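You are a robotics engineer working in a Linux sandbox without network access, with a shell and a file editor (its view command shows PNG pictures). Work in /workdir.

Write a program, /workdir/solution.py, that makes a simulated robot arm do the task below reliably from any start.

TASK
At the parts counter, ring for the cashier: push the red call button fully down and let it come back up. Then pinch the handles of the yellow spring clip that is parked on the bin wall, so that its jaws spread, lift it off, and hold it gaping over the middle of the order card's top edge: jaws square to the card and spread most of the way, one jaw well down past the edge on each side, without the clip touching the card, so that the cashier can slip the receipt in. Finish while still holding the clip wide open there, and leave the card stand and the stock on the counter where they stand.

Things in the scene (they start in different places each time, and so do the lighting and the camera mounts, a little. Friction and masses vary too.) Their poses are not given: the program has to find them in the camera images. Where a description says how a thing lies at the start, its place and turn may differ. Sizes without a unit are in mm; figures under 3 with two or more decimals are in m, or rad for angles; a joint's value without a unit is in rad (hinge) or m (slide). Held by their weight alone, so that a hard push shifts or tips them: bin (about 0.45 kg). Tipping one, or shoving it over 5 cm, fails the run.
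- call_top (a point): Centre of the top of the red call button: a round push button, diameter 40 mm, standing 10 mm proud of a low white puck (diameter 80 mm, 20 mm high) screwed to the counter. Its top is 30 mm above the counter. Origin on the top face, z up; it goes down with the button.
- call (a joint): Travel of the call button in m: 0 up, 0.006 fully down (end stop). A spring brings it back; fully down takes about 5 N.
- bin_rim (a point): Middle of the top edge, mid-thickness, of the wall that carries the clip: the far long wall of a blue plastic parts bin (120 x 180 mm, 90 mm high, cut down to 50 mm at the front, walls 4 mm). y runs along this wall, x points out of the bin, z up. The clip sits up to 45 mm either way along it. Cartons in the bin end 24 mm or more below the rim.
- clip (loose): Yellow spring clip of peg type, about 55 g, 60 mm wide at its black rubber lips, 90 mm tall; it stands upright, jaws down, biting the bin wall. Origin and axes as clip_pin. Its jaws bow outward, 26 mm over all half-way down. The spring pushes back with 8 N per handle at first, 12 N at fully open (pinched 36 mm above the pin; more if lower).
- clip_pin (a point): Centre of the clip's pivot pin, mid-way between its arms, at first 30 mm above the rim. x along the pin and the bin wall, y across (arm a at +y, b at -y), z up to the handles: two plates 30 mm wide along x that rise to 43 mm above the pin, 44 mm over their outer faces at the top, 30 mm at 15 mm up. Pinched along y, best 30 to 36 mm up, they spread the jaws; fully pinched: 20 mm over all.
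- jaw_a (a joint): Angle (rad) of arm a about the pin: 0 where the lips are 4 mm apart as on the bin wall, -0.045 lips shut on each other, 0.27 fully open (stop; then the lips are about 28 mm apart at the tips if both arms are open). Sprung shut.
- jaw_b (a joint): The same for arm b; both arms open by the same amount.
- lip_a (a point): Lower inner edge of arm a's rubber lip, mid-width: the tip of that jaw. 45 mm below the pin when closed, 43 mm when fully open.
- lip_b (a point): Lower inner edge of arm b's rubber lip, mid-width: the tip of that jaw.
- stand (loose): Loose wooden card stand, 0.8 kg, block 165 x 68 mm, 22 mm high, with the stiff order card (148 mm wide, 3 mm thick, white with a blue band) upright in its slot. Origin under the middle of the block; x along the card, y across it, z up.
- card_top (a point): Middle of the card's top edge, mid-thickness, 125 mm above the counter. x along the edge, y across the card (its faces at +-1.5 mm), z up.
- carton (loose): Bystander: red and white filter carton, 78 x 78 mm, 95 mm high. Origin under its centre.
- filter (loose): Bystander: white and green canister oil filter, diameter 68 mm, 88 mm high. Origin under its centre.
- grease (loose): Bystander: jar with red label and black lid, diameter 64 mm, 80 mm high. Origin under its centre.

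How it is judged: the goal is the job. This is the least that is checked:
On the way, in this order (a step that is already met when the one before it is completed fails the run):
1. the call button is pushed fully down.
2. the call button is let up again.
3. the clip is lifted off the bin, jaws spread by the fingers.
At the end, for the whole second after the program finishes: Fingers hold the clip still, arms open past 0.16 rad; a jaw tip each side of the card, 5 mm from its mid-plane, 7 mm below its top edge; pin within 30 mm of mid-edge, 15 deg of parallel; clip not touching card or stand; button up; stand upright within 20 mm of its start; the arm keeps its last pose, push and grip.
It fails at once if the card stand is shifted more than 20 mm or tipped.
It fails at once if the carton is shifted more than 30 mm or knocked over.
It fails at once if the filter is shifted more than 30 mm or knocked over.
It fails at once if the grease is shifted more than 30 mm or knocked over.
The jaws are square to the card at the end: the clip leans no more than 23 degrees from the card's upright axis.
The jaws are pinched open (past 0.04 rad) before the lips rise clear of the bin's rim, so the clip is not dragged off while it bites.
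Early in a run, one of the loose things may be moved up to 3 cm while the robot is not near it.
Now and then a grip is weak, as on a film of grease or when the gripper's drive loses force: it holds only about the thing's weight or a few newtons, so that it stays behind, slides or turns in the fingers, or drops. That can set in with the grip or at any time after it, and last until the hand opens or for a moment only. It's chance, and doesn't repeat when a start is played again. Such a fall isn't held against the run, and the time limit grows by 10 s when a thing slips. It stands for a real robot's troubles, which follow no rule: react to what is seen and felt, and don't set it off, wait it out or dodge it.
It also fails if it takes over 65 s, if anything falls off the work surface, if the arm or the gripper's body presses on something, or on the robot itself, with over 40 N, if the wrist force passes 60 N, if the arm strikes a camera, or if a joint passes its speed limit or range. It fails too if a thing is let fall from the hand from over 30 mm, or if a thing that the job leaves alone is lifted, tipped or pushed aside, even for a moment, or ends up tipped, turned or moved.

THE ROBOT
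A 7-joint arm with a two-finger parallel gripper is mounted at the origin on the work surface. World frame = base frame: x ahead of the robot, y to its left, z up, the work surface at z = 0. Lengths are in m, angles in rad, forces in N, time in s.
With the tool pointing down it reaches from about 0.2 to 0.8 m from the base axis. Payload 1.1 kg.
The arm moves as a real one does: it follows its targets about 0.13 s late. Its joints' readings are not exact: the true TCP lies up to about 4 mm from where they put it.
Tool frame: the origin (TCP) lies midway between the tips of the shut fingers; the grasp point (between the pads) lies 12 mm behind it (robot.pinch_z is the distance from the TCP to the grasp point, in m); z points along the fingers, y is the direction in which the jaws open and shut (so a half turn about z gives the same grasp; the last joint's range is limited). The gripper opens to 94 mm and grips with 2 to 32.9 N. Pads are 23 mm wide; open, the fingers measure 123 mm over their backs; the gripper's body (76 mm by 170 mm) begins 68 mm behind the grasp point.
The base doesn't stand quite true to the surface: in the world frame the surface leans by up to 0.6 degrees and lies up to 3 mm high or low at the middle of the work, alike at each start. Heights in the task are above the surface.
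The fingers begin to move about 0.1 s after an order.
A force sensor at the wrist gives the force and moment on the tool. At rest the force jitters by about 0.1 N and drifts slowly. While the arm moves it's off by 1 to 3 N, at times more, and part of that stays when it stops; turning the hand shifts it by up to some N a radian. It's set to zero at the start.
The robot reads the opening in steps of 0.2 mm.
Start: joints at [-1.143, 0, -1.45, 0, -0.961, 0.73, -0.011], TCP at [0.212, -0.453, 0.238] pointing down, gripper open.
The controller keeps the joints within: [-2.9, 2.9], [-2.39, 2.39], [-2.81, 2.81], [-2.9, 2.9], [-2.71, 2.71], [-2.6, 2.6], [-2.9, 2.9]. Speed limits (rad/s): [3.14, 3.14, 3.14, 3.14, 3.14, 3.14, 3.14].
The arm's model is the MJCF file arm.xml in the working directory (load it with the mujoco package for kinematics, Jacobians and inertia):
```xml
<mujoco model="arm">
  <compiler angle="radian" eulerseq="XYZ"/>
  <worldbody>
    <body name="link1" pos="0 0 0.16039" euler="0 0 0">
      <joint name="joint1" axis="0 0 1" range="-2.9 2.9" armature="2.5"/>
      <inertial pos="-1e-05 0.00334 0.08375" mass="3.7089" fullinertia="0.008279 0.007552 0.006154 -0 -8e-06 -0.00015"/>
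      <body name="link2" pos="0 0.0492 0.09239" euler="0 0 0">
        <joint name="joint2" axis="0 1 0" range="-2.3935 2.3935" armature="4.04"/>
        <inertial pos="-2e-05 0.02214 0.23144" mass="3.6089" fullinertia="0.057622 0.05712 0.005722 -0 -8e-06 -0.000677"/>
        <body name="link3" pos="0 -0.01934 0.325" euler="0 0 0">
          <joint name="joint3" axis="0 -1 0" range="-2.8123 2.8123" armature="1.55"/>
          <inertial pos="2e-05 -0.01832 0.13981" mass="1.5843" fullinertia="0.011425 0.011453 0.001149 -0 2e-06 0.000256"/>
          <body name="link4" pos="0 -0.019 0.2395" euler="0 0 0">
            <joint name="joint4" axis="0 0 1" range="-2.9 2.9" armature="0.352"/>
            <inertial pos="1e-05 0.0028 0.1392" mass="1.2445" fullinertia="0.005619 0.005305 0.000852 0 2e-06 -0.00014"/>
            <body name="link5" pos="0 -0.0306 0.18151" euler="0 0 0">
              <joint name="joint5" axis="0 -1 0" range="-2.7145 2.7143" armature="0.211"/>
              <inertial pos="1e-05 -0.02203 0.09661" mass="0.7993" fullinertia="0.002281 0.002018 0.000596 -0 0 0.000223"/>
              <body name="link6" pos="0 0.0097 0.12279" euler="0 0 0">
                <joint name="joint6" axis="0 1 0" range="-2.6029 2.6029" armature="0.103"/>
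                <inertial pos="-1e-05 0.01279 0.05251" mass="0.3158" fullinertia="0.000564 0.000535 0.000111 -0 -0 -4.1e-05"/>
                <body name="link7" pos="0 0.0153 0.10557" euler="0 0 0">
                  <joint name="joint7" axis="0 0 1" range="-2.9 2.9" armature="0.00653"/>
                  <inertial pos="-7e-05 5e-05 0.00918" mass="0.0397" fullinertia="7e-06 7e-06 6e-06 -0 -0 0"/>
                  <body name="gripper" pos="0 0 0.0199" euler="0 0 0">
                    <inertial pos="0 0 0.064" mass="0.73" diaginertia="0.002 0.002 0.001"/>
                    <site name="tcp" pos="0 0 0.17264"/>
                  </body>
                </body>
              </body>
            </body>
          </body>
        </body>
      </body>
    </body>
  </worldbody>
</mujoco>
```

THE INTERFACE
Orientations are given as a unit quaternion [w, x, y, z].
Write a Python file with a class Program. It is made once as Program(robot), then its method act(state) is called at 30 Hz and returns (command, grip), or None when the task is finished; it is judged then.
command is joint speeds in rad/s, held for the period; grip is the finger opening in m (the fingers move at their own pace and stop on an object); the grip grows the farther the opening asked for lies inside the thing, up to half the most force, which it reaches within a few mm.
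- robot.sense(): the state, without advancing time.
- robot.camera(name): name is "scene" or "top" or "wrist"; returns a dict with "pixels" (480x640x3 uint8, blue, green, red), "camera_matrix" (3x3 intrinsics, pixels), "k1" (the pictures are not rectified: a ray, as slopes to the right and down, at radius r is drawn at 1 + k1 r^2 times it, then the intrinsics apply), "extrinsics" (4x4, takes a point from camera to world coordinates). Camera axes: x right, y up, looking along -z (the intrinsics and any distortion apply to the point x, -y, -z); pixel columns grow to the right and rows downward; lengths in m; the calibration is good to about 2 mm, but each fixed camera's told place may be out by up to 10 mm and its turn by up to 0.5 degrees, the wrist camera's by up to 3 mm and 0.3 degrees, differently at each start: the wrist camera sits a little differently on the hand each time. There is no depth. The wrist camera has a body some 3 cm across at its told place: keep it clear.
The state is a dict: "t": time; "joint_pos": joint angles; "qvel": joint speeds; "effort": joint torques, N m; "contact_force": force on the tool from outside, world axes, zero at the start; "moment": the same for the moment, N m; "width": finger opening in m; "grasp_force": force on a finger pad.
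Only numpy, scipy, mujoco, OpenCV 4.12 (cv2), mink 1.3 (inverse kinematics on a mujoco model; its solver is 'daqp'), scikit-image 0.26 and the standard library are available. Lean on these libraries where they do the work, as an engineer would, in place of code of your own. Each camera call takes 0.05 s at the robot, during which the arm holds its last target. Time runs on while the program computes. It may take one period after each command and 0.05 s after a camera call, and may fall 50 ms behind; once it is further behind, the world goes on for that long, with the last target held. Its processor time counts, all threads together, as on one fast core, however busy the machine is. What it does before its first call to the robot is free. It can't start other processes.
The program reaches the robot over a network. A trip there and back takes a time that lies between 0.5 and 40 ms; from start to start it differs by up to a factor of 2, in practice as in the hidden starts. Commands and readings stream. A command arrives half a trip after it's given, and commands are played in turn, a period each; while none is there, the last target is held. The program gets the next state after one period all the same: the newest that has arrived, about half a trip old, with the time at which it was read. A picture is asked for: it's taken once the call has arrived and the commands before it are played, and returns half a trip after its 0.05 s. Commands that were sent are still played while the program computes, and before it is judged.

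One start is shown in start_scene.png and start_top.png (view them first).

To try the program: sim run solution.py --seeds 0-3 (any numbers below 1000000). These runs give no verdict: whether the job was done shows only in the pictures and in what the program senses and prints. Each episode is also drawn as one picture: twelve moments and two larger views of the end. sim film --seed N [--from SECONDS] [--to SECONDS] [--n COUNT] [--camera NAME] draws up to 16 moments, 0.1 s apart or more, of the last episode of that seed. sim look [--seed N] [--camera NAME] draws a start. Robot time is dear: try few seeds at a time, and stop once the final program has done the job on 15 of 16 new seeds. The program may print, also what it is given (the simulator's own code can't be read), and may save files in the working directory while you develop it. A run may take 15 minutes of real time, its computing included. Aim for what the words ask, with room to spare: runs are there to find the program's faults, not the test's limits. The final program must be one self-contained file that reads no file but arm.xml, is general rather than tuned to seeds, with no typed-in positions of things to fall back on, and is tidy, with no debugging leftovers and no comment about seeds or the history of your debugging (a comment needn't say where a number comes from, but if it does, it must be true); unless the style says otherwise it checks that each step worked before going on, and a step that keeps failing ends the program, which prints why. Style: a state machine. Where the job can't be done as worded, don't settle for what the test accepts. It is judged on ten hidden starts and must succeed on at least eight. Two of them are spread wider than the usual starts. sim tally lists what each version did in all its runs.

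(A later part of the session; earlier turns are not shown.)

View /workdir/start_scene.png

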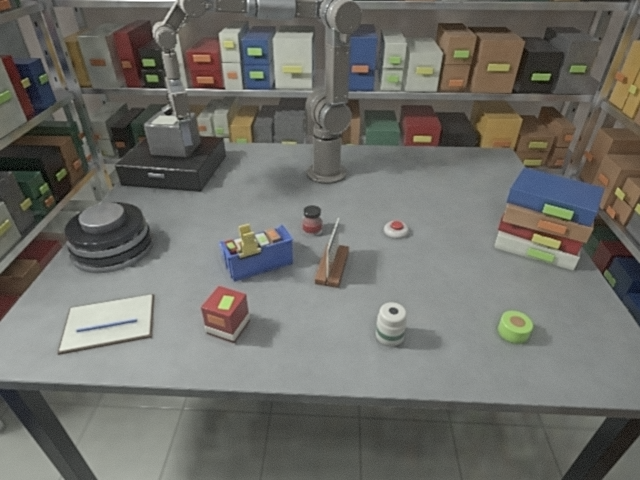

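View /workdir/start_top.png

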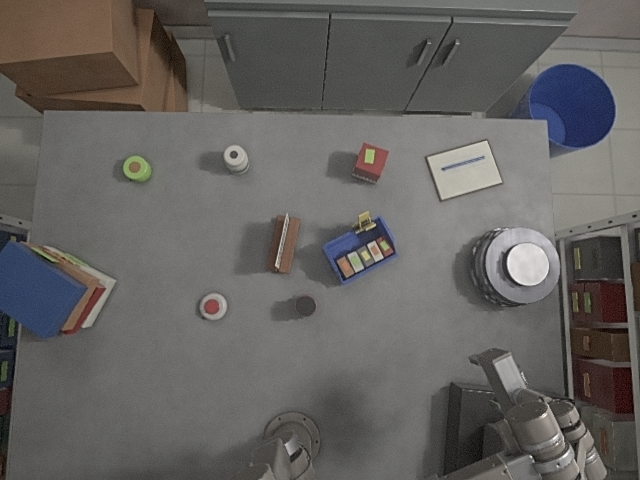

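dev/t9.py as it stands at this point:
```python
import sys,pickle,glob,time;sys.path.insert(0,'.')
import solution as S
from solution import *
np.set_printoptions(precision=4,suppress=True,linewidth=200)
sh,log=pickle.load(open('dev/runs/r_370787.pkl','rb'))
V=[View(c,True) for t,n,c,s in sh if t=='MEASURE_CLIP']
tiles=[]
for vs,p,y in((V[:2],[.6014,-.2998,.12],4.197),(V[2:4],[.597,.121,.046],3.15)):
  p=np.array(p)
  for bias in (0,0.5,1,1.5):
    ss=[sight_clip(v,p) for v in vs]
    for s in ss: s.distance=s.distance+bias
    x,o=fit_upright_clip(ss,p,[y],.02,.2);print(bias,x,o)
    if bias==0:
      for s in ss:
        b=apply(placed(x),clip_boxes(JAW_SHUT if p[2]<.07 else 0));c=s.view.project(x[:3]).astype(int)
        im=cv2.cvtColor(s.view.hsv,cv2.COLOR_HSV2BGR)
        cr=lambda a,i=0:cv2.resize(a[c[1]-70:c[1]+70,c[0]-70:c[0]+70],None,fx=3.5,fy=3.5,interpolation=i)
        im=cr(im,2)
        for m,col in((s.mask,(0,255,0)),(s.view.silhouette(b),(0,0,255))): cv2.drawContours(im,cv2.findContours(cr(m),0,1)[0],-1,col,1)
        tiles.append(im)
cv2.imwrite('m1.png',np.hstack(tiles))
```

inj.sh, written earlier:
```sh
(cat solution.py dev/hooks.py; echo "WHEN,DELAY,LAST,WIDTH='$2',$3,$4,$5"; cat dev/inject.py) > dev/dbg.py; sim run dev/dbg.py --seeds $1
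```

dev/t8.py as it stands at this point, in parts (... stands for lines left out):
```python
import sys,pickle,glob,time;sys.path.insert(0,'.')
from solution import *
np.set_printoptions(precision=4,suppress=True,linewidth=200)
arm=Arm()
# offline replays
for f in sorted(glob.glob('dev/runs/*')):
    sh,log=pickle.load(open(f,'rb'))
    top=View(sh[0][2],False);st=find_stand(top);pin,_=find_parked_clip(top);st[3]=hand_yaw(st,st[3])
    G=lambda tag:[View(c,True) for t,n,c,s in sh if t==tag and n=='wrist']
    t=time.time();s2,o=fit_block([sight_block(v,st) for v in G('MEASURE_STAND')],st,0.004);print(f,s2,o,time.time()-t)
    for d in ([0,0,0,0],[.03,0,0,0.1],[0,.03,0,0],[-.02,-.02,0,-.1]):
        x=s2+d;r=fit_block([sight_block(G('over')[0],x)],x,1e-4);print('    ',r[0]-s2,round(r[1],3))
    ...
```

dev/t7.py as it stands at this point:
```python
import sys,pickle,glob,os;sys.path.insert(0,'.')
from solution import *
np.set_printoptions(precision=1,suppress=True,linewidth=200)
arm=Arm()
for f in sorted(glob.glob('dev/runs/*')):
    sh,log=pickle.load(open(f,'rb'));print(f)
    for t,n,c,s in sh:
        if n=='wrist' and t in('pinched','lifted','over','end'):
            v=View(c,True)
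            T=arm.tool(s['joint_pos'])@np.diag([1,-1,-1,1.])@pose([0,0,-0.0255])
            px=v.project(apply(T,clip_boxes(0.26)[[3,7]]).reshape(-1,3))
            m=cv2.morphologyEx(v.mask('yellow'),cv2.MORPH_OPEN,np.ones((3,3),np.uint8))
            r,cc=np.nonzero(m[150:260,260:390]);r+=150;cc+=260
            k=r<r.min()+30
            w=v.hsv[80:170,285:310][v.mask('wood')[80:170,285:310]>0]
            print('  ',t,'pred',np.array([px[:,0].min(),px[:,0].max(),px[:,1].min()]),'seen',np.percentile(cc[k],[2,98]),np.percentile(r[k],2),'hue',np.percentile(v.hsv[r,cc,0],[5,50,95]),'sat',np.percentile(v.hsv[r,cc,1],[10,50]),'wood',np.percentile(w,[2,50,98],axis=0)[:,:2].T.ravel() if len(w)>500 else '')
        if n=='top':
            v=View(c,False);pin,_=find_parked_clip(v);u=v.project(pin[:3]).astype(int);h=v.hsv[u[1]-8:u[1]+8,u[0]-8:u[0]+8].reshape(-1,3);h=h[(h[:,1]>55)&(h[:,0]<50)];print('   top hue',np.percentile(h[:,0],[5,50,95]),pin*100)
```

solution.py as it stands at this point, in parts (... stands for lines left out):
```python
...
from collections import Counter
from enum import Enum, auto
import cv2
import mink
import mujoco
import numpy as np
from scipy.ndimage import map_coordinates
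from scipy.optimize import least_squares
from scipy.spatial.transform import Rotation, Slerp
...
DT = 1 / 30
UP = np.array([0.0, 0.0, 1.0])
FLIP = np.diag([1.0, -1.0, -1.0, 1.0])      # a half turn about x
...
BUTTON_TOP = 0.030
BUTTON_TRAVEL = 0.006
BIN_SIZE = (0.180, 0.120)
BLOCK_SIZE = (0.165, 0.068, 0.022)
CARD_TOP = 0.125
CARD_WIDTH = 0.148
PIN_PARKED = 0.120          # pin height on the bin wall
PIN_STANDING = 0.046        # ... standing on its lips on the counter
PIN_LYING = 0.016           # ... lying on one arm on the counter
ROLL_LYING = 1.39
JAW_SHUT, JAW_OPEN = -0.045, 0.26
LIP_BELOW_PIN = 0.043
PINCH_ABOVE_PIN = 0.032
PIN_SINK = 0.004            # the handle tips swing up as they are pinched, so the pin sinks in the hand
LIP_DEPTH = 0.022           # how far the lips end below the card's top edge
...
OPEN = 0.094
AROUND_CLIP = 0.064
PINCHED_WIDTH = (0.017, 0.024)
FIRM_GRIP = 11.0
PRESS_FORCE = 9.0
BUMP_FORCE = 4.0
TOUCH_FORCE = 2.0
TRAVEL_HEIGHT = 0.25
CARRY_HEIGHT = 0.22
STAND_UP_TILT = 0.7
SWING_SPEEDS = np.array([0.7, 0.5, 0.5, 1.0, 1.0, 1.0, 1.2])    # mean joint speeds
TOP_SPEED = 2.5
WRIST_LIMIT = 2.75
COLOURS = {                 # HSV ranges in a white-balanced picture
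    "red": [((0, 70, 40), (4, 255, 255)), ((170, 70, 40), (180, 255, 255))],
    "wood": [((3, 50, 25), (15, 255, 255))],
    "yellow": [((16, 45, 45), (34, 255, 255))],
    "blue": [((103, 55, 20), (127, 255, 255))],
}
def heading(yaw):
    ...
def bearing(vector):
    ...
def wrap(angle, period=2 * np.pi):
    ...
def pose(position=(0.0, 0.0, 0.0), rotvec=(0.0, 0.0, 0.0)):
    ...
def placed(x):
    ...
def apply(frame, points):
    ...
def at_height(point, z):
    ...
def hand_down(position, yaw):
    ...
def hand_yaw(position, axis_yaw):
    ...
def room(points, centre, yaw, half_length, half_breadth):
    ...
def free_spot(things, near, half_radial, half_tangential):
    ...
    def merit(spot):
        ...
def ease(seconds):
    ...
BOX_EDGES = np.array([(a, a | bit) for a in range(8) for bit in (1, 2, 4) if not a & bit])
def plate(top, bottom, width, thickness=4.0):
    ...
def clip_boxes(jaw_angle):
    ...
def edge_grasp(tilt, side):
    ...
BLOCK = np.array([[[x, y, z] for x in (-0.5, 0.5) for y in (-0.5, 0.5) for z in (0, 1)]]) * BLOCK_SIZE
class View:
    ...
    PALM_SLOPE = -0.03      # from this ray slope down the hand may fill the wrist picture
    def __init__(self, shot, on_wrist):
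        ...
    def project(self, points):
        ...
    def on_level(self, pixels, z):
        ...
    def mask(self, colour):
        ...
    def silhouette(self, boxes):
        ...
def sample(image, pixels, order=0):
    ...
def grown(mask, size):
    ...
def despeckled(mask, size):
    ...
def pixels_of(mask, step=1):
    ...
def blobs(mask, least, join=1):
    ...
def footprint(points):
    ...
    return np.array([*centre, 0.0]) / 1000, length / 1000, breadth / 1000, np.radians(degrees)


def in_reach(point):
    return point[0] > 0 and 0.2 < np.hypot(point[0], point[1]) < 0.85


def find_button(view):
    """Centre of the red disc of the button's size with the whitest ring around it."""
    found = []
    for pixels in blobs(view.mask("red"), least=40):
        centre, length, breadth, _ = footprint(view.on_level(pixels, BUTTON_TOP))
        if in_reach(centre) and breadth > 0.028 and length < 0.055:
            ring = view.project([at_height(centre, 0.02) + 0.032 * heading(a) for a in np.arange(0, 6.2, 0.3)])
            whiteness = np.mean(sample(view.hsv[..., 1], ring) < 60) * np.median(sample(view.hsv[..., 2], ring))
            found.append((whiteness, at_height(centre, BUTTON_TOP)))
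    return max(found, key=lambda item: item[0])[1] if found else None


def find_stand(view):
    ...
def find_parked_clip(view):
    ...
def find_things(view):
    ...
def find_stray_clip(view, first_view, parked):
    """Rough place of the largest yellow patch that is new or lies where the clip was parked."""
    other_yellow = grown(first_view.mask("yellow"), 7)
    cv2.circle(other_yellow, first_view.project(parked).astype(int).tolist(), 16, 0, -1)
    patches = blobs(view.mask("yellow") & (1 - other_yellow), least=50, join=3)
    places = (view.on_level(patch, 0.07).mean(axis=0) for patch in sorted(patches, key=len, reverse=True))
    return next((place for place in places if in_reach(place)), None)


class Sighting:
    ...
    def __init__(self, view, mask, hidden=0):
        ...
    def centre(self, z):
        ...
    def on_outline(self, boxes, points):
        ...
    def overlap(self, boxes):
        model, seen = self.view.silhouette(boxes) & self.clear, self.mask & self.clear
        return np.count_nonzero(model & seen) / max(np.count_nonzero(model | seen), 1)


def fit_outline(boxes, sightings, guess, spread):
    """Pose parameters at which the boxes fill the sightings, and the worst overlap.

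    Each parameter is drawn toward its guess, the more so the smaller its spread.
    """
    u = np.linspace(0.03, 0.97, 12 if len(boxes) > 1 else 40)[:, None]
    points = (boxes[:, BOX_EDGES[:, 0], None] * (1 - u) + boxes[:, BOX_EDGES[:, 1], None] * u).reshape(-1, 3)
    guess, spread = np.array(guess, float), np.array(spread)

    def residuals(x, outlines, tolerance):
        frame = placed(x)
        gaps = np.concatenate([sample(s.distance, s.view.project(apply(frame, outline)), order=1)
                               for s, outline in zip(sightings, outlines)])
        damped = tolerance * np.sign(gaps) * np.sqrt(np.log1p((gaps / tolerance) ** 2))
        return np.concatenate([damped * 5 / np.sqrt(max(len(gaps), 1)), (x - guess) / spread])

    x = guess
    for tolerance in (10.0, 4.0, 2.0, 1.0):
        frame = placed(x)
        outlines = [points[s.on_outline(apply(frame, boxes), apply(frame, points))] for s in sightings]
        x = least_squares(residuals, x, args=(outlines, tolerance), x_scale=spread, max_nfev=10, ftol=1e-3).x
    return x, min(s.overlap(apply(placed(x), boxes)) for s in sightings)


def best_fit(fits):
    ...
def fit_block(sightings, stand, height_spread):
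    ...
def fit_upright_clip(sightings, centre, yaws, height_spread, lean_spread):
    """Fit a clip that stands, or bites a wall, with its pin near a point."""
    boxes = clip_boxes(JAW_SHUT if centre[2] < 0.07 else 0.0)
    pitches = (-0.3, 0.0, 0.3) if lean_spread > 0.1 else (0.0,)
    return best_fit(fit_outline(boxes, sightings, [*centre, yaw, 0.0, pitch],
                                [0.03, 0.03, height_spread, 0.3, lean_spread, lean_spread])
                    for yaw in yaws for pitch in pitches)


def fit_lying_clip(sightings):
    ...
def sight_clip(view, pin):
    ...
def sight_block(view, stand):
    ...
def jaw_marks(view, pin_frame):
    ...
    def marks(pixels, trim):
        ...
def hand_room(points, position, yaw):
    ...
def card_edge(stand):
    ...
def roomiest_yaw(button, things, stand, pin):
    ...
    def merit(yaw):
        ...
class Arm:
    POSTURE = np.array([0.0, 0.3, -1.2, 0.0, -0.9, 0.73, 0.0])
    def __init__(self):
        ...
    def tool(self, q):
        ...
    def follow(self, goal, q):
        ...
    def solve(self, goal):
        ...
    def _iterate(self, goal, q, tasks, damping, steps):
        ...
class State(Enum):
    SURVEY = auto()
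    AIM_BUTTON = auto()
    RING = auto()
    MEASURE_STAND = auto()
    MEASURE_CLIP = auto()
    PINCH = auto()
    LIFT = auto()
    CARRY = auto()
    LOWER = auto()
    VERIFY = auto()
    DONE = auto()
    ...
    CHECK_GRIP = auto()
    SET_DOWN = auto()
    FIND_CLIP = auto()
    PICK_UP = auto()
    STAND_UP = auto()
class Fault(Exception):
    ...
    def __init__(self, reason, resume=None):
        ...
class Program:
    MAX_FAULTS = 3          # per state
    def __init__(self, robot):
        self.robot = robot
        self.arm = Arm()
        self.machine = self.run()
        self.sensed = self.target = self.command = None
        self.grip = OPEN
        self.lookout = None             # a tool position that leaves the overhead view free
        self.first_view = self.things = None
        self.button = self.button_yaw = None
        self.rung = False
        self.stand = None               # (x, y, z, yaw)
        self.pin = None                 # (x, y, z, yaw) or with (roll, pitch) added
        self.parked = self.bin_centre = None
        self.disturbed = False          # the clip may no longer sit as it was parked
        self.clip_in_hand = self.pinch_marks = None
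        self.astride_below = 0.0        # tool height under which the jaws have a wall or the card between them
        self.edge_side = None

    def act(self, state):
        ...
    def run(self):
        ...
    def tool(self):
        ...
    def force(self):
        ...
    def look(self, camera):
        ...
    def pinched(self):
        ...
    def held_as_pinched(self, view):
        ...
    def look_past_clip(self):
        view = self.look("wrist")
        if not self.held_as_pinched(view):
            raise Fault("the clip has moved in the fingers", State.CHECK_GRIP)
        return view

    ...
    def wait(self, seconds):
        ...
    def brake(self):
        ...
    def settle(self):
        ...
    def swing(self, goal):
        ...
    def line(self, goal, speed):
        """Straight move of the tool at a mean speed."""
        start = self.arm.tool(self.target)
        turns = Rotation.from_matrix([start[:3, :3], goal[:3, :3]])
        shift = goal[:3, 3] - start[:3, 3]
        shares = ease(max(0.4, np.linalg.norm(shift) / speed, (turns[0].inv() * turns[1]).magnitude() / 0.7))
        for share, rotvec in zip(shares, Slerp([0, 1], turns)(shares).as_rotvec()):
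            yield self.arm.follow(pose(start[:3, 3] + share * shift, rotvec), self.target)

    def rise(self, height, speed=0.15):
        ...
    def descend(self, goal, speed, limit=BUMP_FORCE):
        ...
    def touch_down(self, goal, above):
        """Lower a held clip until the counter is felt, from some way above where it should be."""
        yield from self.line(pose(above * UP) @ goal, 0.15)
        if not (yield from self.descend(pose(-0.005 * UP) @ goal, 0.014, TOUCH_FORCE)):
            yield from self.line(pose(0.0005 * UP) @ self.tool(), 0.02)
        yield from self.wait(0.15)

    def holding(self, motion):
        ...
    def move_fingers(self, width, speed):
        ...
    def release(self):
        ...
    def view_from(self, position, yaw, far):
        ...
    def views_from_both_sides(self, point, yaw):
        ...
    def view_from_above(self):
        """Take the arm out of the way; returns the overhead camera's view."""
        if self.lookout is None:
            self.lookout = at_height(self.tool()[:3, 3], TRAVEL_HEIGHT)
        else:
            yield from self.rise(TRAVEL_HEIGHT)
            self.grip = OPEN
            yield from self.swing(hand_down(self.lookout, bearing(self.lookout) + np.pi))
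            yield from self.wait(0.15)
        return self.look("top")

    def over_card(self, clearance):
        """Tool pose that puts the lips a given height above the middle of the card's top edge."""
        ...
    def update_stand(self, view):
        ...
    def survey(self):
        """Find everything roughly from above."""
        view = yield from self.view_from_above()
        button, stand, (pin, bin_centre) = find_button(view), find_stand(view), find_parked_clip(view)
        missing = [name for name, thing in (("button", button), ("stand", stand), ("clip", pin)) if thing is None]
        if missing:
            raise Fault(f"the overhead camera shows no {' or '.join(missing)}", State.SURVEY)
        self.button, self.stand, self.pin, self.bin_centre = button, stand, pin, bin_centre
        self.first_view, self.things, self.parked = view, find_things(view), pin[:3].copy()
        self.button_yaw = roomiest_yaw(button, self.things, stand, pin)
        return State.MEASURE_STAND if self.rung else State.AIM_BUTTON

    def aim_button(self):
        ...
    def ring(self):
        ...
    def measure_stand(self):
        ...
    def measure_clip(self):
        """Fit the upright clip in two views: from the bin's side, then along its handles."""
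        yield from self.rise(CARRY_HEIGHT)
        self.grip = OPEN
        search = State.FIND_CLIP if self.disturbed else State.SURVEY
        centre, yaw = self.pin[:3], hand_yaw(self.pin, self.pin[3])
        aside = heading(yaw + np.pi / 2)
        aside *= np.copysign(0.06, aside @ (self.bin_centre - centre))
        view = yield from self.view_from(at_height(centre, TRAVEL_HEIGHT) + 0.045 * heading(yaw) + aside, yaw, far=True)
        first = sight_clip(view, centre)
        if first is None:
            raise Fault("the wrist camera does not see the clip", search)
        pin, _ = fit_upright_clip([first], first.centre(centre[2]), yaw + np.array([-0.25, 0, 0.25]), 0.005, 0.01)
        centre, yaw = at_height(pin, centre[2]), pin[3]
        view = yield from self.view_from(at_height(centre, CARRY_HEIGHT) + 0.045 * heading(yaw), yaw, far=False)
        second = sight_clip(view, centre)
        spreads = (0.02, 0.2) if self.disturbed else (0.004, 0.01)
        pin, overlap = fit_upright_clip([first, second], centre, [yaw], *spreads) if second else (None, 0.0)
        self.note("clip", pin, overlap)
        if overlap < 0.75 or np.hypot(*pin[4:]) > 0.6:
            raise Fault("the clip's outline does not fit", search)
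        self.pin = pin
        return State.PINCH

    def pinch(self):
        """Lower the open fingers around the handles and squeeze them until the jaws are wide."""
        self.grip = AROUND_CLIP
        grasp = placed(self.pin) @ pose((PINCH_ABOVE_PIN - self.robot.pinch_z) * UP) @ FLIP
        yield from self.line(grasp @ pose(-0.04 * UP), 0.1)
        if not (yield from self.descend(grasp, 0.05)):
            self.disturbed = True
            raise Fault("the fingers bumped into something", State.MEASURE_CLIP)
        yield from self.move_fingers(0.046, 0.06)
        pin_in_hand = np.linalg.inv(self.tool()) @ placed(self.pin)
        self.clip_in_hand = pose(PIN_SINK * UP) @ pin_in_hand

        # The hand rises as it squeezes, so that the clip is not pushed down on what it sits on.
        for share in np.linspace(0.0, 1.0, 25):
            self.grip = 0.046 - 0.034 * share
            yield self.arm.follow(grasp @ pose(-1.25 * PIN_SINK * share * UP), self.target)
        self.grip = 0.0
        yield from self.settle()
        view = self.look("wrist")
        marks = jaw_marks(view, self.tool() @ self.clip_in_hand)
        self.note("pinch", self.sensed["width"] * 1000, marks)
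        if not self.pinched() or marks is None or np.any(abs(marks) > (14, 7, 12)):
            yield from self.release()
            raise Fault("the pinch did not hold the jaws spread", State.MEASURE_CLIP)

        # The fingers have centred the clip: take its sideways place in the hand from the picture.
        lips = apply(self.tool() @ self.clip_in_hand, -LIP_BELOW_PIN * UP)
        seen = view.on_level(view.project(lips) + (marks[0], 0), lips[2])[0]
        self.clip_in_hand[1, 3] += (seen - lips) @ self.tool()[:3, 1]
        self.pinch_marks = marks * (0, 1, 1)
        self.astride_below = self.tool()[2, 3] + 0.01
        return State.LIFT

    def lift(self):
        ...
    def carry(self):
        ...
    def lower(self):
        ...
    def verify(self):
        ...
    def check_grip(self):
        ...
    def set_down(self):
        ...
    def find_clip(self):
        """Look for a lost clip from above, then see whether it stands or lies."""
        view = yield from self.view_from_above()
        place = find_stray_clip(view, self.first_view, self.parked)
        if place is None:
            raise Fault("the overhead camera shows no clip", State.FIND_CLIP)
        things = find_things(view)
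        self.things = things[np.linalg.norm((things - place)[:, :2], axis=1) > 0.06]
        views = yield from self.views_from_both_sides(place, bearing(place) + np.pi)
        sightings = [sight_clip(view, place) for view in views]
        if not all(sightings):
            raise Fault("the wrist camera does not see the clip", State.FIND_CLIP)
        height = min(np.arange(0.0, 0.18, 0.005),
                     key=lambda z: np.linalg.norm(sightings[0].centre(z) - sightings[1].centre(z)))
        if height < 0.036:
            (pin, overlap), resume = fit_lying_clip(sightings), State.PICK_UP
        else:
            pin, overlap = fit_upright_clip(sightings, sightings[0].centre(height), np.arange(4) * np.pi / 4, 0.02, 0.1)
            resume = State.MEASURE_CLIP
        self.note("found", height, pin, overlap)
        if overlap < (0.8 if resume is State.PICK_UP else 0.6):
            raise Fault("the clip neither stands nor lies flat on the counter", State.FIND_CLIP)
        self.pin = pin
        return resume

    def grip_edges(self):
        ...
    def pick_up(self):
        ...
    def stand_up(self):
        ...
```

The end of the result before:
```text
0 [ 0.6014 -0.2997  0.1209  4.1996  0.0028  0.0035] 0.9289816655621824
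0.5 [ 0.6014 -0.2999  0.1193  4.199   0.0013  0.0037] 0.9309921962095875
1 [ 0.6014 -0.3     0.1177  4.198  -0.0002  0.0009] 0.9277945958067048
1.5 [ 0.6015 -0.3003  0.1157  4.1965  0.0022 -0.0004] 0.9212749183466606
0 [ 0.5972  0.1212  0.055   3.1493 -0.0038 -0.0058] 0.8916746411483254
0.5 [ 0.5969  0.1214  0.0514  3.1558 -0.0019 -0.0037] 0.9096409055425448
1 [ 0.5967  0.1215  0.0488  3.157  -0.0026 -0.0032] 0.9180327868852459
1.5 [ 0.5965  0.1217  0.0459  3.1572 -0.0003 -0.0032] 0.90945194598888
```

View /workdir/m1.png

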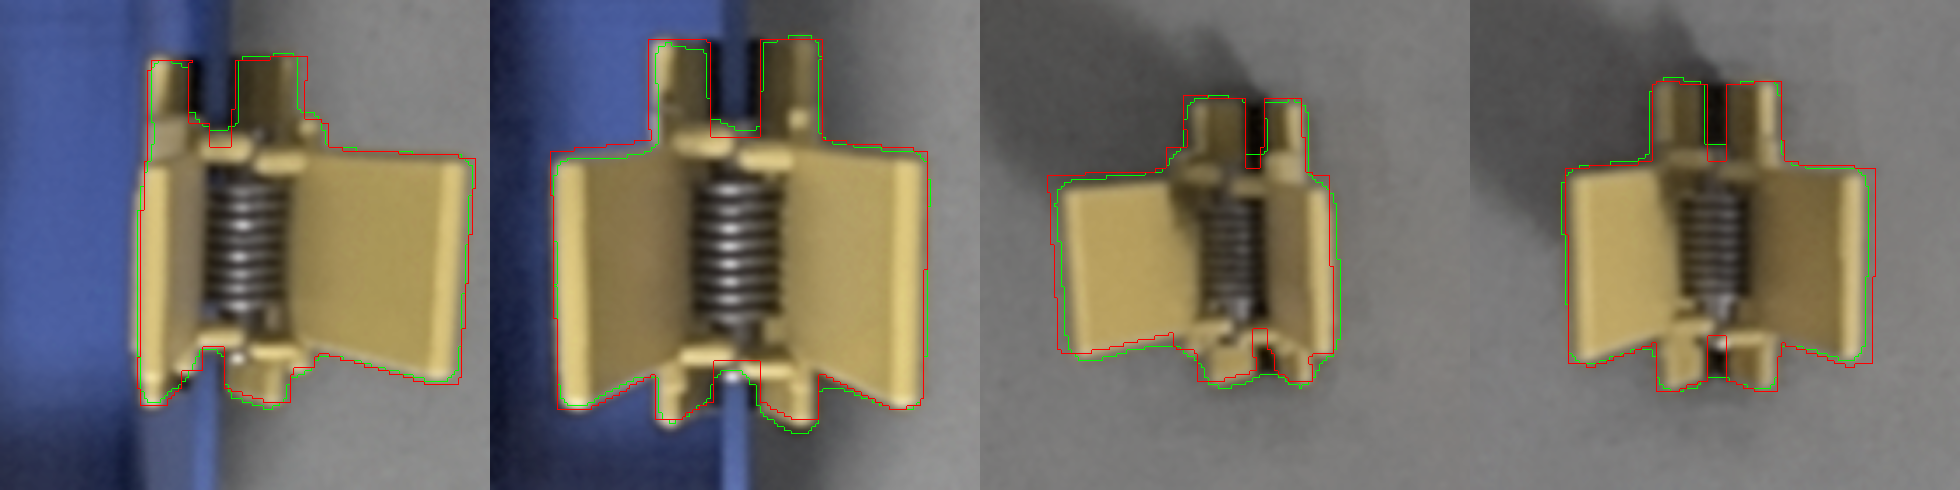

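```bash
cd /workdir; cat > dev/ed.py <<'E'
s=open('solution.py').read()
def sub(a,b):
    global s
    assert s.count(a)==1,a
    s=s.replace(a,b)
def span(a,b,new):
    global s
    i=s.index(a); j=s.index(b,i) if b else len(s)
    s=s[:i]+new+s[j:]
def save(): open('solution.py','w').write(s)
E
python - <<'E'
exec(open('dev/ed.py').read())
sub('''the more so the smaller its spread.
''','''the more so the smaller its spread.
    How far the masks bleed past the true outline, in pixels, is fitted along with them.
''')
sub('guess, spread = np.array(guess, float), np.array(spread)','guess, spread = np.append(guess, 0.5), np.append(spread, 0.6)')
sub('''        frame = placed(x)
        gaps = np.concatenate([sample(s.distance, s.view.project(apply(frame, outline)), order=1)
                               for s, outline in zip(sightings, outlines)])''','''        frame = placed(x[:-1])
        gaps = x[-1] + np.concatenate([sample(s.distance, s.view.project(apply(frame, outline)), order=1)
                                       for s, outline in zip(sightings, outlines)])''')
sub('''        frame = placed(x)
        outlines''','''        frame = placed(x[:-1])
        outlines''')
sub('return x, min(s.overlap(apply(placed(x), boxes))','return x[:-1], min(s.overlap(apply(placed(x[:-1]), boxes))')
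sub('JAW_SHUT if centre[2] < 0.07 else 0.0','JAW_SHUT if on_counter(centre) else 0.0')
sub('''def find_button(view):''','''def on_counter(pin):
    """Whether an upright clip stands on the counter rather than biting a wall or the card."""
    return pin[2] < PIN_STANDING + 0.025


def find_button(view):''')
sub('''        spreads = (0.02, 0.2) if self.disturbed else (0.004, 0.01)
''','''        spreads = (0.02, 0.2) if self.disturbed and not on_counter(centre) else (0.004, 0.01)
''')
sub('''        centre, yaw = self.pin[:3], hand_yaw(self.pin, self.pin[3])
''','''        centre = at_height(self.pin, PIN_STANDING if on_counter(self.pin) else self.pin[2])
        yaw = hand_yaw(centre, self.pin[3])
''')
span('''        yield from self.move_fingers(0.046, 0.06)''','''        view = self.look("wrist")
        marks''','''        yield from self.move_fingers(0.05, 0.05)
        self.clip_in_hand = pose(PIN_SINK * UP) @ np.linalg.inv(self.tool()) @ placed(self.pin)
        if self.disturbed:
            # It may rest on the counter or on its hub: take it lightly and make room for it to sink.
            yield from self.move_fingers(0.043 if on_counter(self.pin) else 0.038, 0.04)
            yield from self.wait(0.15)
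            yield from self.line(pose(0.009 * UP) @ grasp, 0.03)
        yield from self.move_fingers(0.012, 0.04)
        self.grip = 0.0
        yield from self.settle()
''')
sub('''abs(marks) > (14, 7, 12)):
''','''abs(marks) > (14, 7, 12)):
            if self.disturbed:
                yield from self.line(pose(PIN_SINK * UP) @ grasp, 0.03)
''')
sub('self.astride_below = self.tool()[2, 3] + 0.01','self.astride_below = grasp[2, 3] + 0.014')
sub('.magnitude() / 0.7))','.magnitude() / 0.85))')
sub('''        view = yield from self.view_from_above()
        place = find_stray_clip(view, self.first_view, self.parked)
        if place is None:
            raise Fault("the overhead camera shows no clip", State.FIND_CLIP)
        things = find_things(view)
        self.things = things[np.linalg.norm((things - place)[:, :2], axis=1) > 0.06]
''','''        yield from self.rise(TRAVEL_HEIGHT)
        self.grip = OPEN
        place = find_stray_clip(self.look("top"), self.first_view, self.parked)
        if place is None:
            place = find_stray_clip((yield from self.view_from_above()), self.first_view, self.parked)
        if place is None:
            raise Fault("the overhead camera shows no clip", State.FIND_CLIP)
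''')
sub('''            self.grip = OPEN
            yield from self.swing(hand_down(self.lookout''','''            yield from self.swing(hand_down(self.lookout''')
sub('least=50, join=3)\n    places','least=90, join=3)\n    places')
sub('goal, 0.014, TOUCH_FORCE','goal, 0.016, TOUCH_FORCE')
save()
E
python dev/t9.py | sed -n '1p;5p'; sed -i "s|glob.glob('dev/runs/\*')|glob.glob('dev/old/*')|; s|^# spots and.*|sys.exit()|" dev/t8.py; python dev/t8.py | grep -v '^     '
sh dev/inj.sh 5 CARRY 0.8 99 0.045; sh dev/inj.sh 6 CARRY 1.0 0.5 0.06
```

```text
0 [ 0.6014 -0.2999  0.1194  4.199   0.0006  0.0019] 0.9312841073616216
0 [ 0.5967  0.1216  0.0484  3.157  -0.0015 -0.0038] 0.9168148587235724
dev/old/r_354596.pkl [0.5265 0.1283 0.001  2.1748] 0.979903985709501 0.053783416748046875
   (array([ 0.4399, -0.2487,  0.1189,  1.033 , -0.0028, -0.0008]), np.float64(0.9399503036996135)) 0.03096795082092285
   (array([ 0.4399, -0.2486,  0.1187,  1.0309, -0.0053, -0.0001]), np.float64(0.9420214964861513)) 0.10179877281188965
dev/old/r_360536.pkl [ 0.5901 -0.0454 -0.0008  2.2464] 0.9731091516512405 0.0519719123840332
   (array([ 0.6368,  0.2808,  0.1198,  0.8613, -0.0026,  0.0027]), np.float64(0.9470748299319728)) 0.030088424682617188
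   (array([ 0.6369,  0.2808,  0.1197,  0.8607, -0.0056,  0.0059]), np.float64(0.951392681594757)) 0.09933686256408691
dev/old/r_370787.pkl [0.5597 0.2989 0.0008 2.9041] 0.9738183378936638 0.050798892974853516
   (array([ 0.6014, -0.2999,  0.1194,  1.0582, -0.0006, -0.0002]), np.float64(0.9336430663569336)) 0.029278039932250977
   (array([ 0.6015, -0.2998,  0.1192,  1.0586, -0.0021, -0.0019]), np.float64(0.934411318847903)) 0.09926819801330566
dev/old/r_373590.pkl [0.6352 0.1059 0.0022 2.6361] 0.9696781829453869 0.0542910099029541
   (array([ 0.425 , -0.3373,  0.1203,  1.5929, -0.0017,  0.0018]), np.float64(0.9342613009922822)) 0.027297496795654297
   (array([ 0.4249, -0.3373,  0.1205,  1.5934, -0.004 ,  0.0034]), np.float64(0.9339678762641285)) 0.08675932884216309
dev/old/r_392621.pkl [ 0.5768 -0.3882  0.0025  3.7768] 0.9774668944895344 0.05074334144592285
   (array([ 0.498 ,  0.4349,  0.1201,  2.2726, -0.0014,  0.006 ]), np.float64(0.9366301851101203)) 0.0330653190612793
   (array([ 0.498 ,  0.4349,  0.1205,  2.2704, -0.003 ,  0.0107]), np.float64(0.940500338066261)) 0.09484577178955078
dev/old/r_396137.pkl [0.4509 0.3688 0.0002 5.1255] 0.9864871888155501 0.04790806770324707
   (array([ 0.5093, -0.2085,  0.1215,  1.4423, -0.003 , -0.002 ]), np.float64(0.9324657534246575)) 0.028230905532836914
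   (array([ 0.5092, -0.2085,  0.122 ,  1.4424, -0.0063, -0.0015]), np.float64(0.9341637010676157)) 0.08731532096862793
[0.4462 0.1966 0.07  ] [ 0.6699 -0.0126  0.07  ]
0.025
(array([0.4521, 0.1913, 0.0165, 4.8426, 1.3955, 0.0001]), np.float64(0.9285312851255152)) 0.3005368709564209
seed 5: ran (49.02 s, 0.09 s of it while the program computed)
  peaks (forces smoothed over 0.04 s; joint_speed as a share of its limit): {'wrist_N': 17.79, 'joint_speed': 0.71}
  printed:
       4.1 stand [0.56   0.2987 0.0007 2.9048] 0.925
       7.5 clip [ 0.6014 -0.2998  0.1196  4.199   0.0004  0.0013] 0.93
       11.0 pinch 19.84 [ 4.6177 -1.7246  3.1775]
       12.8 marks [-1.7092 -0.0094  0.0538]
    13.8 s, CARRY: the pinch gave way (opening 21 mm, force 10 N)
       14.9 marks [ -0.7937 -34.0108   1.0337]
       22.4 clip [ 0.5967  0.1218  0.0473  3.1567 -0.0003 -0.0022] 0.914
       27.1 pinch 21.855 [-16.5863   1.3225  -3.6878]
    28.7 s, PINCH: the pinch did not hold the jaws spread
       31.8 clip [ 0.5964  0.1257  0.0473  3.1588 -0.0005 -0.0016] 0.91
       36.5 pinch 21.7 [-16.7692   1.3145  -3.6248]
    38.1 s, PINCH: the pinch did not hold the jaws spread
       41.2 clip [ 0.596   0.1295  0.0474  3.1601 -0.0004 -0.0021] 0.911
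       45.9 pinch 21.7 [-15.7628   1.3327  -3.8147]
    47.5 s, PINCH: the pinch did not hold the jaws spread
    Giving up in PINCH after 3 failed tries: the pinch did not hold the jaws spread
       47.6 end w=0.0640 F=0.0
       saved /workdir/dev/runs/r_370787.pkl button [ 0.5081 -0.0539  0.03  ]
seed 5 drawn, picture: /workdir/pics/film_15_5.png
1 run
seed 6: ran (53.67 s, 0.32 s of it while the program computed)
  peaks (forces smoothed over 0.04 s; joint_speed as a share of its limit): {'wrist_N': 18.86, 'joint_speed': 0.71}
  printed:
       4.3 stand [0.4512 0.3687 0.0008 5.1249] 0.985
       7.9 clip [ 0.5092 -0.2084  0.1216  1.4442 -0.0027 -0.0006] 0.93
       11.4 pinch 19.84 [0.9878 0.2271 1.5723]
       13.2 marks [-0.1353 -0.006   0.0068]
    14.3 s, CARRY: the pinch gave way (opening 21 mm, force 9 N)
       18.3 found 0.03 [ 0.5808  0.3594  0.0186  2.8423  1.3925 -0.002 ] 0.908
       22.9 edges 39.68 16.45
       31.5 edges 39.68 16.448
       40.9 clip [ 0.1803  0.2726  0.0484  4.1462  0.0014 -0.0022] 0.915
       45.5 pinch 19.84 [ 2.0977  0.2569 -2.8363]
       47.9 marks [ 0.3028 -2.7759 -0.0151]
       49.9 marks [-0.2576 -2.015  -0.5842]
       49.9 stand again [0.452  0.3692 0.0008 5.1237] 0.981
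       52.1 marks [ 0.6785 -2.0062  0.0009]
       52.1 stand again [0.4523 0.3701 0.0008 5.1293] 0.982
       52.2 miss [0.6247 0.1642 1.0011] -0.319
    52.2 s: holding the clip open over the card.
       52.2 end w=0.0198 F=16.4
       saved /workdir/dev/runs/r_396137.pkl button [ 0.5195 -0.0508  0.03  ]
seed 6 drawn, picture: /workdir/pics/film_16_6.png
1 run
```

```bash
cd /workdir; cat > dev/lg.py <<'E'
import pickle,sys,numpy as np
sys.path.insert(0,'.')
from solution import *
np.set_printoptions(precision=1,suppress=True,linewidth=200)
sh,log=pickle.load(open(sys.argv[1],'rb'));t0,t1=map(float,sys.argv[2:4])
a=Arm()
for st,q,g,tag in log[::int(sys.argv[4])]:
    if t0<st['t']<t1: print('%.2f %s g=%.3f w=%.4f F=%.1f'%(st['t'],tag,g,st['width'],st['grasp_force']),a.tool(st['joint_pos'])[:3,3]*1000,a.tool(q)[:3,3]*1000,st['contact_force'])
E
python dev/lg.py dev/runs/r_370787.pkl 24.6 27.2 3; python dev/lg.py dev/runs/r_396137.pkl 43 45.5 3; sim film --seed 6 --from 20 --to 40 --n 16
```

```text
24.70 PINCH g=0.064 w=0.0640 F=0.0 [597.5 122.1  81.9] [596.7 121.8  70.4] [-1.6 -1.9 -0.2]
24.80 PINCH g=0.064 w=0.0640 F=0.0 [597.1 122.1  74.3] [596.7 121.8  68. ] [-1.4 -2.  -0.4]
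24.90 PINCH g=0.062 w=0.0640 F=0.0 [597. 122.  70.] [596.7 121.8  67.8] [-1.4 -2.2  0.2]
25.00 PINCH g=0.057 w=0.0640 F=0.0 [597.2 122.1  68.8] [596.7 121.8  67.8] [-1.5 -2.  -0.1]
25.10 PINCH g=0.052 w=0.0608 F=0.0 [597.5 122.1  68.8] [596.7 121.8  67.8] [-1.5 -2.1  0.1]
25.20 PINCH g=0.049 w=0.0560 F=0.0 [597.5 122.2  68.8] [596.7 121.8  67.8] [-1.4 -2.1  0.2]
25.30 PINCH g=0.045 w=0.0513 F=0.0 [597.5 122.2  68.8] [596.7 121.8  67.8] [-1.3 -2.1  0.2]
25.40 PINCH g=0.043 w=0.0476 F=4.8 [597.5 122.2  68.8] [596.7 121.8  67.8] [-1.6 -2.1  0.3]
25.50 PINCH g=0.043 w=0.0442 F=13.0 [598.  122.5  69.2] [596.7 121.8  67.8] [-4.   1.9 12.9]
25.60 PINCH g=0.043 w=0.0434 F=13.7 [598.  122.9  69.3] [596.7 121.8  68.7] [-4.6  1.7 16.7]
25.70 PINCH g=0.043 w=0.0434 F=13.9 [598.  122.9  69.3] [596.7 121.8  72.3] [-4.7  1.9 17.2]
25.80 PINCH g=0.043 w=0.0434 F=13.7 [597.9 122.9  69.3] [596.7 121.8  75.8] [-4.   1.9 16.5]
25.90 PINCH g=0.043 w=0.0432 F=11.2 [597.6 122.9  69.5] [596.7 121.8  76.8] [-1.8  2.5  8.4]
26.00 PINCH g=0.039 w=0.0432 F=9.7 [597.2 122.7  69.6] [596.7 121.8  76.8] [-0.7  0.9  5.5]
26.10 PINCH g=0.035 w=0.0417 F=11.1 [597.2 122.8  69.8] [596.7 121.8  76.8] [-0.9  2.4  7.7]
26.20 PINCH g=0.031 w=0.0381 F=11.1 [597.3 123.1  70.4] [596.7 121.8  76.8] [-1.5  3.3  8.7]
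26.30 PINCH g=0.027 w=0.0341 F=9.7 [597.3 122.8  70.5] [596.7 121.8  76.8] [-1.5 -0.1 10.2]
26.40 PINCH g=0.023 w=0.0301 F=10.1 [597.3 122.9  70.9] [596.7 121.8  76.8] [-1.8  0.4  9.9]
26.50 PINCH g=0.019 w=0.0262 F=15.8 [597.4 123.3  71.2] [596.7 121.8  76.8] [-1.8  4.1 10.9]
26.60 PINCH g=0.015 w=0.0223 F=16.6 [597.5 123.9  71.6] [596.7 121.8  76.8] [-2.7  4.6 10.7]
26.70 PINCH g=0.012 w=0.0219 F=17.1 [597.6 123.9  71.6] [596.7 121.8  76.8] [-2.2  3.5 10. ]
26.80 PINCH g=0.000 w=0.0219 F=17.1 [597.6 123.9  71.6] [596.7 121.8  76.8] [-2.3  3.6  9.7]
26.90 PINCH g=0.000 w=0.0219 F=17.1 [597.6 123.9  71.6] [596.7 121.8  76.8] [-2.3  3.6  9.8]
27.00 PINCH g=0.000 w=0.0219 F=17.1 [597.6 123.9  71.6] [596.7 121.8  76.8] [-2.3  3.5 10. ]
27.10 PINCH g=0.000 w=0.0219 F=17.1 [597.6 123.9  71.6] [596.7 121.8  76.8] [-2.5  3.4  9.9]
43.02 PINCH g=0.064 w=0.0640 F=0.0 [180.8 273.2  93. ] [180.3 272.7  79. ] [-4.4 -3.2  0.3]
43.12 PINCH g=0.064 w=0.0640 F=0.0 [180.7 273.   84.3] [180.3 272.6  72.7] [-5.  -3.6  0.5]
43.22 PINCH g=0.064 w=0.0640 F=0.0 [180.5 272.8  76.7] [180.3 272.6  69.5] [-5.  -3.4  0. ]
43.32 PINCH g=0.064 w=0.0640 F=0.0 [180.5 272.7  71.8] [180.3 272.6  68.9] [-4.7 -4.  -0. ]
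43.42 PINCH g=0.059 w=0.0640 F=0.0 [180.6 272.9  69.9] [180.3 272.6  68.9] [-4.8 -3.6 -0.1]
43.52 PINCH g=0.054 w=0.0622 F=0.0 [180.8 273.2  69.7] [180.3 272.6  68.9] [-4.5 -3.7 -0.1]
43.62 PINCH g=0.050 w=0.0575 F=0.0 [180.9 273.3  69.7] [180.3 272.6  68.9] [-4.4 -3.7  0.2]
43.72 PINCH g=0.046 w=0.0525 F=0.0 [180.9 273.3  69.7] [180.3 272.6  68.9] [-4.8 -3.7  0.1]
43.82 PINCH g=0.043 w=0.0488 F=0.0 [180.9 273.3  69.7] [180.3 272.6  68.9] [-4.7 -3.9 -0. ]
43.92 PINCH g=0.043 w=0.0451 F=13.2 [180.8 273.5  70. ] [180.3 272.6  68.9] [-8.8 -2.6 12.8]
44.02 PINCH g=0.043 w=0.0443 F=16.5 [180.8 273.6  70. ] [180.3 272.6  69.2] [-10.3  -2.8  18.1]
44.12 PINCH g=0.043 w=0.0443 F=16.5 [180.8 273.5  70. ] [180.3 272.6  72. ] [-10.   -2.8  18. ]
44.22 PINCH g=0.043 w=0.0443 F=16.4 [180.8 273.5  70. ] [180.3 272.6  76. ] [-10.   -2.7  17.8]
44.32 PINCH g=0.043 w=0.0436 F=10.3 [180.7 273.3  70.5] [180.3 272.6  77.9] [-7.5 -1.6  4.8]
44.42 PINCH g=0.040 w=0.0432 F=7.1 [179.8 271.7  71. ] [180.3 272.6  77.9] [-4.7 -3.7 -0.5]
44.52 PINCH g=0.036 w=0.0426 F=7.2 [179.1 270.8  72.8] [180.3 272.6  77.9] [-5.  -3.6 -0.8]
44.62 PINCH g=0.032 w=0.0394 F=7.5 [179.9 271.9  75.2] [180.3 272.6  77.9] [-4.5 -3.5 -0.3]
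44.72 PINCH g=0.028 w=0.0353 F=7.8 [180.4 272.6  76.8] [180.3 272.6  77.9] [-4.5 -3.4 -0.8]
44.82 PINCH g=0.024 w=0.0315 F=8.1 [180.6 272.9  77.7] [180.3 272.6  77.9] [-4.4 -3.7 -0.7]
44.92 PINCH g=0.020 w=0.0274 F=8.5 [180.7 273.   78.1] [180.3 272.6  77.9] [-4.7 -3.7 -0.9]
45.02 PINCH g=0.016 w=0.0234 F=8.8 [180.7 273.1  78.3] [180.3 272.6  77.9] [-4.6 -3.7 -0.7]
45.12 PINCH g=0.012 w=0.0197 F=16.3 [180.8 273.1  78.5] [180.3 272.6  77.9] [-4.5 -3.9 -0.9]
45.22 PINCH g=0.000 w=0.0198 F=16.4 [180.8 273.2  78.5] [180.3 272.6  77.9] [-4.5 -3.6 -0.7]
45.32 PINCH g=0.000 w=0.0198 F=16.4 [180.8 273.2  78.6] [180.3 272.6  77.9] [-4.6 -3.7 -0.6]
45.42 PINCH g=0.000 w=0.0198 F=16.4 [180.8 273.2  78.6] [180.3 272.6  77.9] [-4.5 -3.6 -0.8]
picture: /workdir/pics/part_0_6.png
```

View /workdir/pics/part_0_6.png

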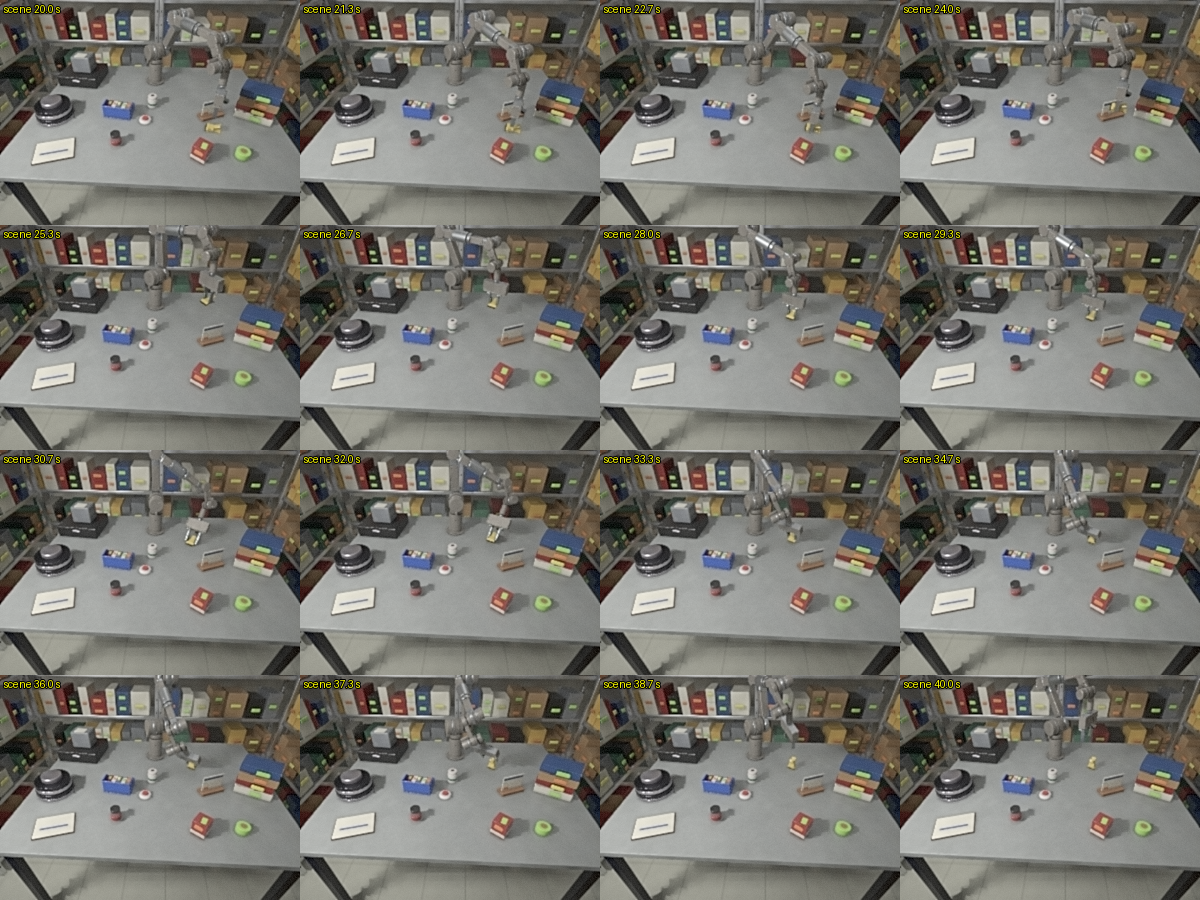

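```bash
cd /workdir; python - <<'E'
exec(open('dev/ed.py').read())
span('''            yield from self.move_fingers(0.043 if''','''        yield from self.move_fingers(0.012''','''            light_grip, headroom = (0.046, 0.02) if on_counter(self.pin) else (0.038, 0.009)
            yield from self.move_fingers(light_grip, 0.04)
            yield from self.wait(0.15)
            yield from self.line(pose(headroom * UP) @ grasp, 0.04)
            yield from self.wait(0.2)
''')
save()
E
sh dev/inj.sh 5 CARRY 0.8 99 0.045; sh dev/inj.sh 7 LIFT 0.15 0.7 0.052;  sh dev/inj.sh 9 LOWER 1.6 99 0.046
```

```text
seed 5: ran (34.38 s)
  peaks (forces smoothed over 0.04 s; joint_speed as a share of its limit): {'wrist_N': 4.57, 'joint_speed': 0.71}
  printed:
       4.1 stand [0.56   0.2987 0.0007 2.9048] 0.925
       7.5 clip [ 0.6014 -0.2998  0.1196  4.199   0.0004  0.0013] 0.93
       11.0 pinch 19.84 [ 4.6177 -1.7246  3.1775]
       12.8 marks [-1.7092 -0.0094  0.0538]
    13.8 s, CARRY: the pinch gave way (opening 21 mm, force 10 N)
       14.9 marks [ -0.7937 -34.0108   1.0337]
       22.4 clip [ 0.5967  0.1218  0.0474  3.158  -0.0001 -0.0017] 0.915
       27.3 pinch 19.995 [-0.2027  0.3322 -3.812 ]
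       29.6 marks [ 0.5002 -0.9947 -0.0013]
       30.6 marks [-1.1319  1.935  -0.8666]
       30.6 stand again [0.561  0.2979 0.0007 2.9129] 0.982
       32.8 marks [ 0.0364 -0.0028 -0.9968]
       32.8 stand again [0.5615 0.2986 0.0007 2.9067] 0.978
       33.0 miss [-0.0085  0.0216  1.0353] 0.405
    33.0 s: holding the clip open over the card.
       33.0 end w=0.0200 F=16.3
       saved /workdir/dev/runs/r_370787.pkl button [ 0.5081 -0.0539  0.03  ]
seed 5 drawn, picture: /workdir/pics/film_17_5.png
1 run
seed 7: ran (27.41 s, 0.1 s of it while the program computed)
  peaks (forces smoothed over 0.04 s; joint_speed as a share of its limit): {'wrist_N': 1.4, 'joint_speed': 0.71}
  printed:
       3.8 stand [0.5261 0.1284 0.0009 2.1763] 0.978
       7.5 clip [ 0.4399 -0.2487  0.1195  4.1735  0.0024  0.0011] 0.942
       11.0 pinch 19.685 [ 3.2785 -0.8489  5.6483]
    11.3 s, LIFT: the pinch gave way (opening 21 mm, force 9 N)
       11.8 marks [ -0.9552 -32.9832  -0.0855]
       14.9 clip [ 0.4389 -0.2481  0.1181  4.1745  0.0059 -0.0026] 0.942
       19.2 pinch 19.685 [2.7677 0.1866 3.9039]
       20.9 marks [ 0.0823 -0.9949 -1.0702]
       23.7 marks [-1.5215  2.1186 -3.0504]
       23.7 stand again [0.5266 0.1275 0.0008 2.1724] 0.992
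       25.9 marks [-1.0076  2.6884 -4.1694]
       25.9 stand again [0.5275 0.1278 0.0008 2.1674] 0.99
       26.0 miss [0.234  0.0541 0.9708] 0.273
    26.0 s: holding the clip open over the card.
       26.0 end w=0.0197 F=16.4
       saved /workdir/dev/runs/r_354596.pkl button [0.5823 0.3527 0.03  ]
seed 7 drawn, picture: /workdir/pics/film_18_7.png
1 run
seed 9: ran (28.82 s)
  peaks (forces smoothed over 0.04 s; joint_speed as a share of its limit): {'wrist_N': 1.78, 'joint_speed': 0.41}
  printed:
       3.7 stand [0.635  0.1058 0.0023 2.6361] 0.966
       6.1 clip [ 0.4248 -0.3372  0.1202  1.5944 -0.0011  0.0018] 0.923
       9.6 pinch 19.995 [ 0.0112 -0.6648  2.6155]
       11.3 marks [ 0.5075  0.9968 -0.0055]
       13.0 marks [ 0.8917  1.9745 -0.932 ]
       13.0 stand again [0.6362 0.1049 0.0022 2.6413] 0.99
    14.7 s, LOWER: the pinch gave way (opening 22 mm, force 10 N)
       15.2 marks [  2.0068 -32.0005  -0.002 ]
       18.4 clip [ 0.6365  0.1053  0.156   2.6419 -0.0029 -0.0039] 0.929
       22.4 pinch 19.995 [ 0.8696 -0.3538 -0.3747]
       24.0 marks [0.2274 0.7156 1.0003]
       25.1 marks [0.044  0.7074 1.1129]
       25.1 stand again [0.636  0.1047 0.0022 2.6416] 0.984
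       27.3 marks [-0.276  -0.2822  0.9988]
       27.3 stand again [0.6364 0.105  0.0022 2.6436] 0.987
       27.4 miss [-0.3329 -0.0024  1.0366] -0.097
    27.4 s: holding the clip open over the card.
       27.4 end w=0.0200 F=16.3
       saved /workdir/dev/runs/r_373590.pkl button [0.636  0.3457 0.03  ]
seed 9 drawn, picture: /workdir/pics/film_19_9.png
1 run
```

```bash
cd /workdir; cat > dev/t10.py <<'E'
import sys,pickle,glob;sys.path.insert(0,'.')
from solution import *
np.set_printoptions(precision=1,suppress=True,linewidth=200)
sets=[]
for f in sorted(glob.glob('dev/old/*'))+sorted(glob.glob('dev/runs/*')):
    sh,log=pickle.load(open(f,'rb'));cur=[]
    for t,n,c,s in sh:
        if n!='wrist' or not t in('pinched','lifted','over','end','PINCH','LIFT','CARRY','VERIFY') or s['width']>0.021: continue
        if t in('pinched','PINCH'): cur=[];sets.append(cur)
        cur.append(View(c,True))
def marks(m,trim=2):
    m=despeckled(m.astype(np.uint8),3);w=np.zeros_like(m);w[140:260,260:390]=1
    p=np.concatenate(blobs(m&w,80));top=np.percentile(p[:,1],trim);l,r=np.percentile(p[p[:,1]<top+25,0],[trim,100-trim]);return [(l+r)/2,r-l,top]
def vrel(v,k,lo=(16,45,45)):
    m=cv2.inRange(v.hsv,lo,(36,255,255))>0;V=v.hsv[...,2];ref=np.median(V[170:225,260:390][m[170:225,260:390]]);return m&(V>k*ref)
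for name,fn in dict(base=lambda v:v.mask('yellow'),v6=lambda v:vrel(v,.6),v75=lambda v:vrel(v,.75),s30v7=lambda v:vrel(v,.7,(16,30,45)),h17s25=lambda v:vrel(v,.7,(17,25,45)),s20=lambda v:vrel(v,.65,(16,20,45)),s30=lambda v:vrel(v,0,(16,30,45))).items():
    d=np.array([np.subtract(marks(fn(v)),marks(fn(s[0]))) for s in sets for v in s[1:]])
    print(name,len(d),'mean',d.mean(0),'std',d.std(0),'min',d.min(0),'max',d.max(0))
E
python dev/t10.py
```

```text
base 44 mean [ 0.1  0.6 -1.1] std [0.7 1.6 1.7] min [-1.1 -2.8 -5. ] max [1.5 3.  1. ]
v6 44 mean [ 0.1  0.6 -1. ] std [0.6 1.4 1.3] min [-1.  -1.6 -4. ] max [1.5 3.  1. ]
v75 44 mean [ 0.2  0.6 -0.9] std [0.6 1.1 1.3] min [-1. -1. -4.] max [2. 3. 1.]
s30v7 44 mean [ 0.2  0.4 -0.3] std [0.9 1.4 0.9] min [-1.5 -3.  -2. ] max [2.5 4.  1. ]
h17s25 44 mean [ 0.3  0.  -0.1] std [0.9 1.4 1.1] min [-1. -4. -2.] max [2.5 3.  2. ]
s20 44 mean [ 0.2  0.2 -1.1] std [1.1 2.3 3.5] min [ -2. -11. -22.] max [3.  3.5 1. ]
s30 44 mean [ 0.2  0.5 -0.3] std [0.7 1.8 1.4] min [-1.5 -3.9 -3. ] max [1.8 3.3 2. ]
```

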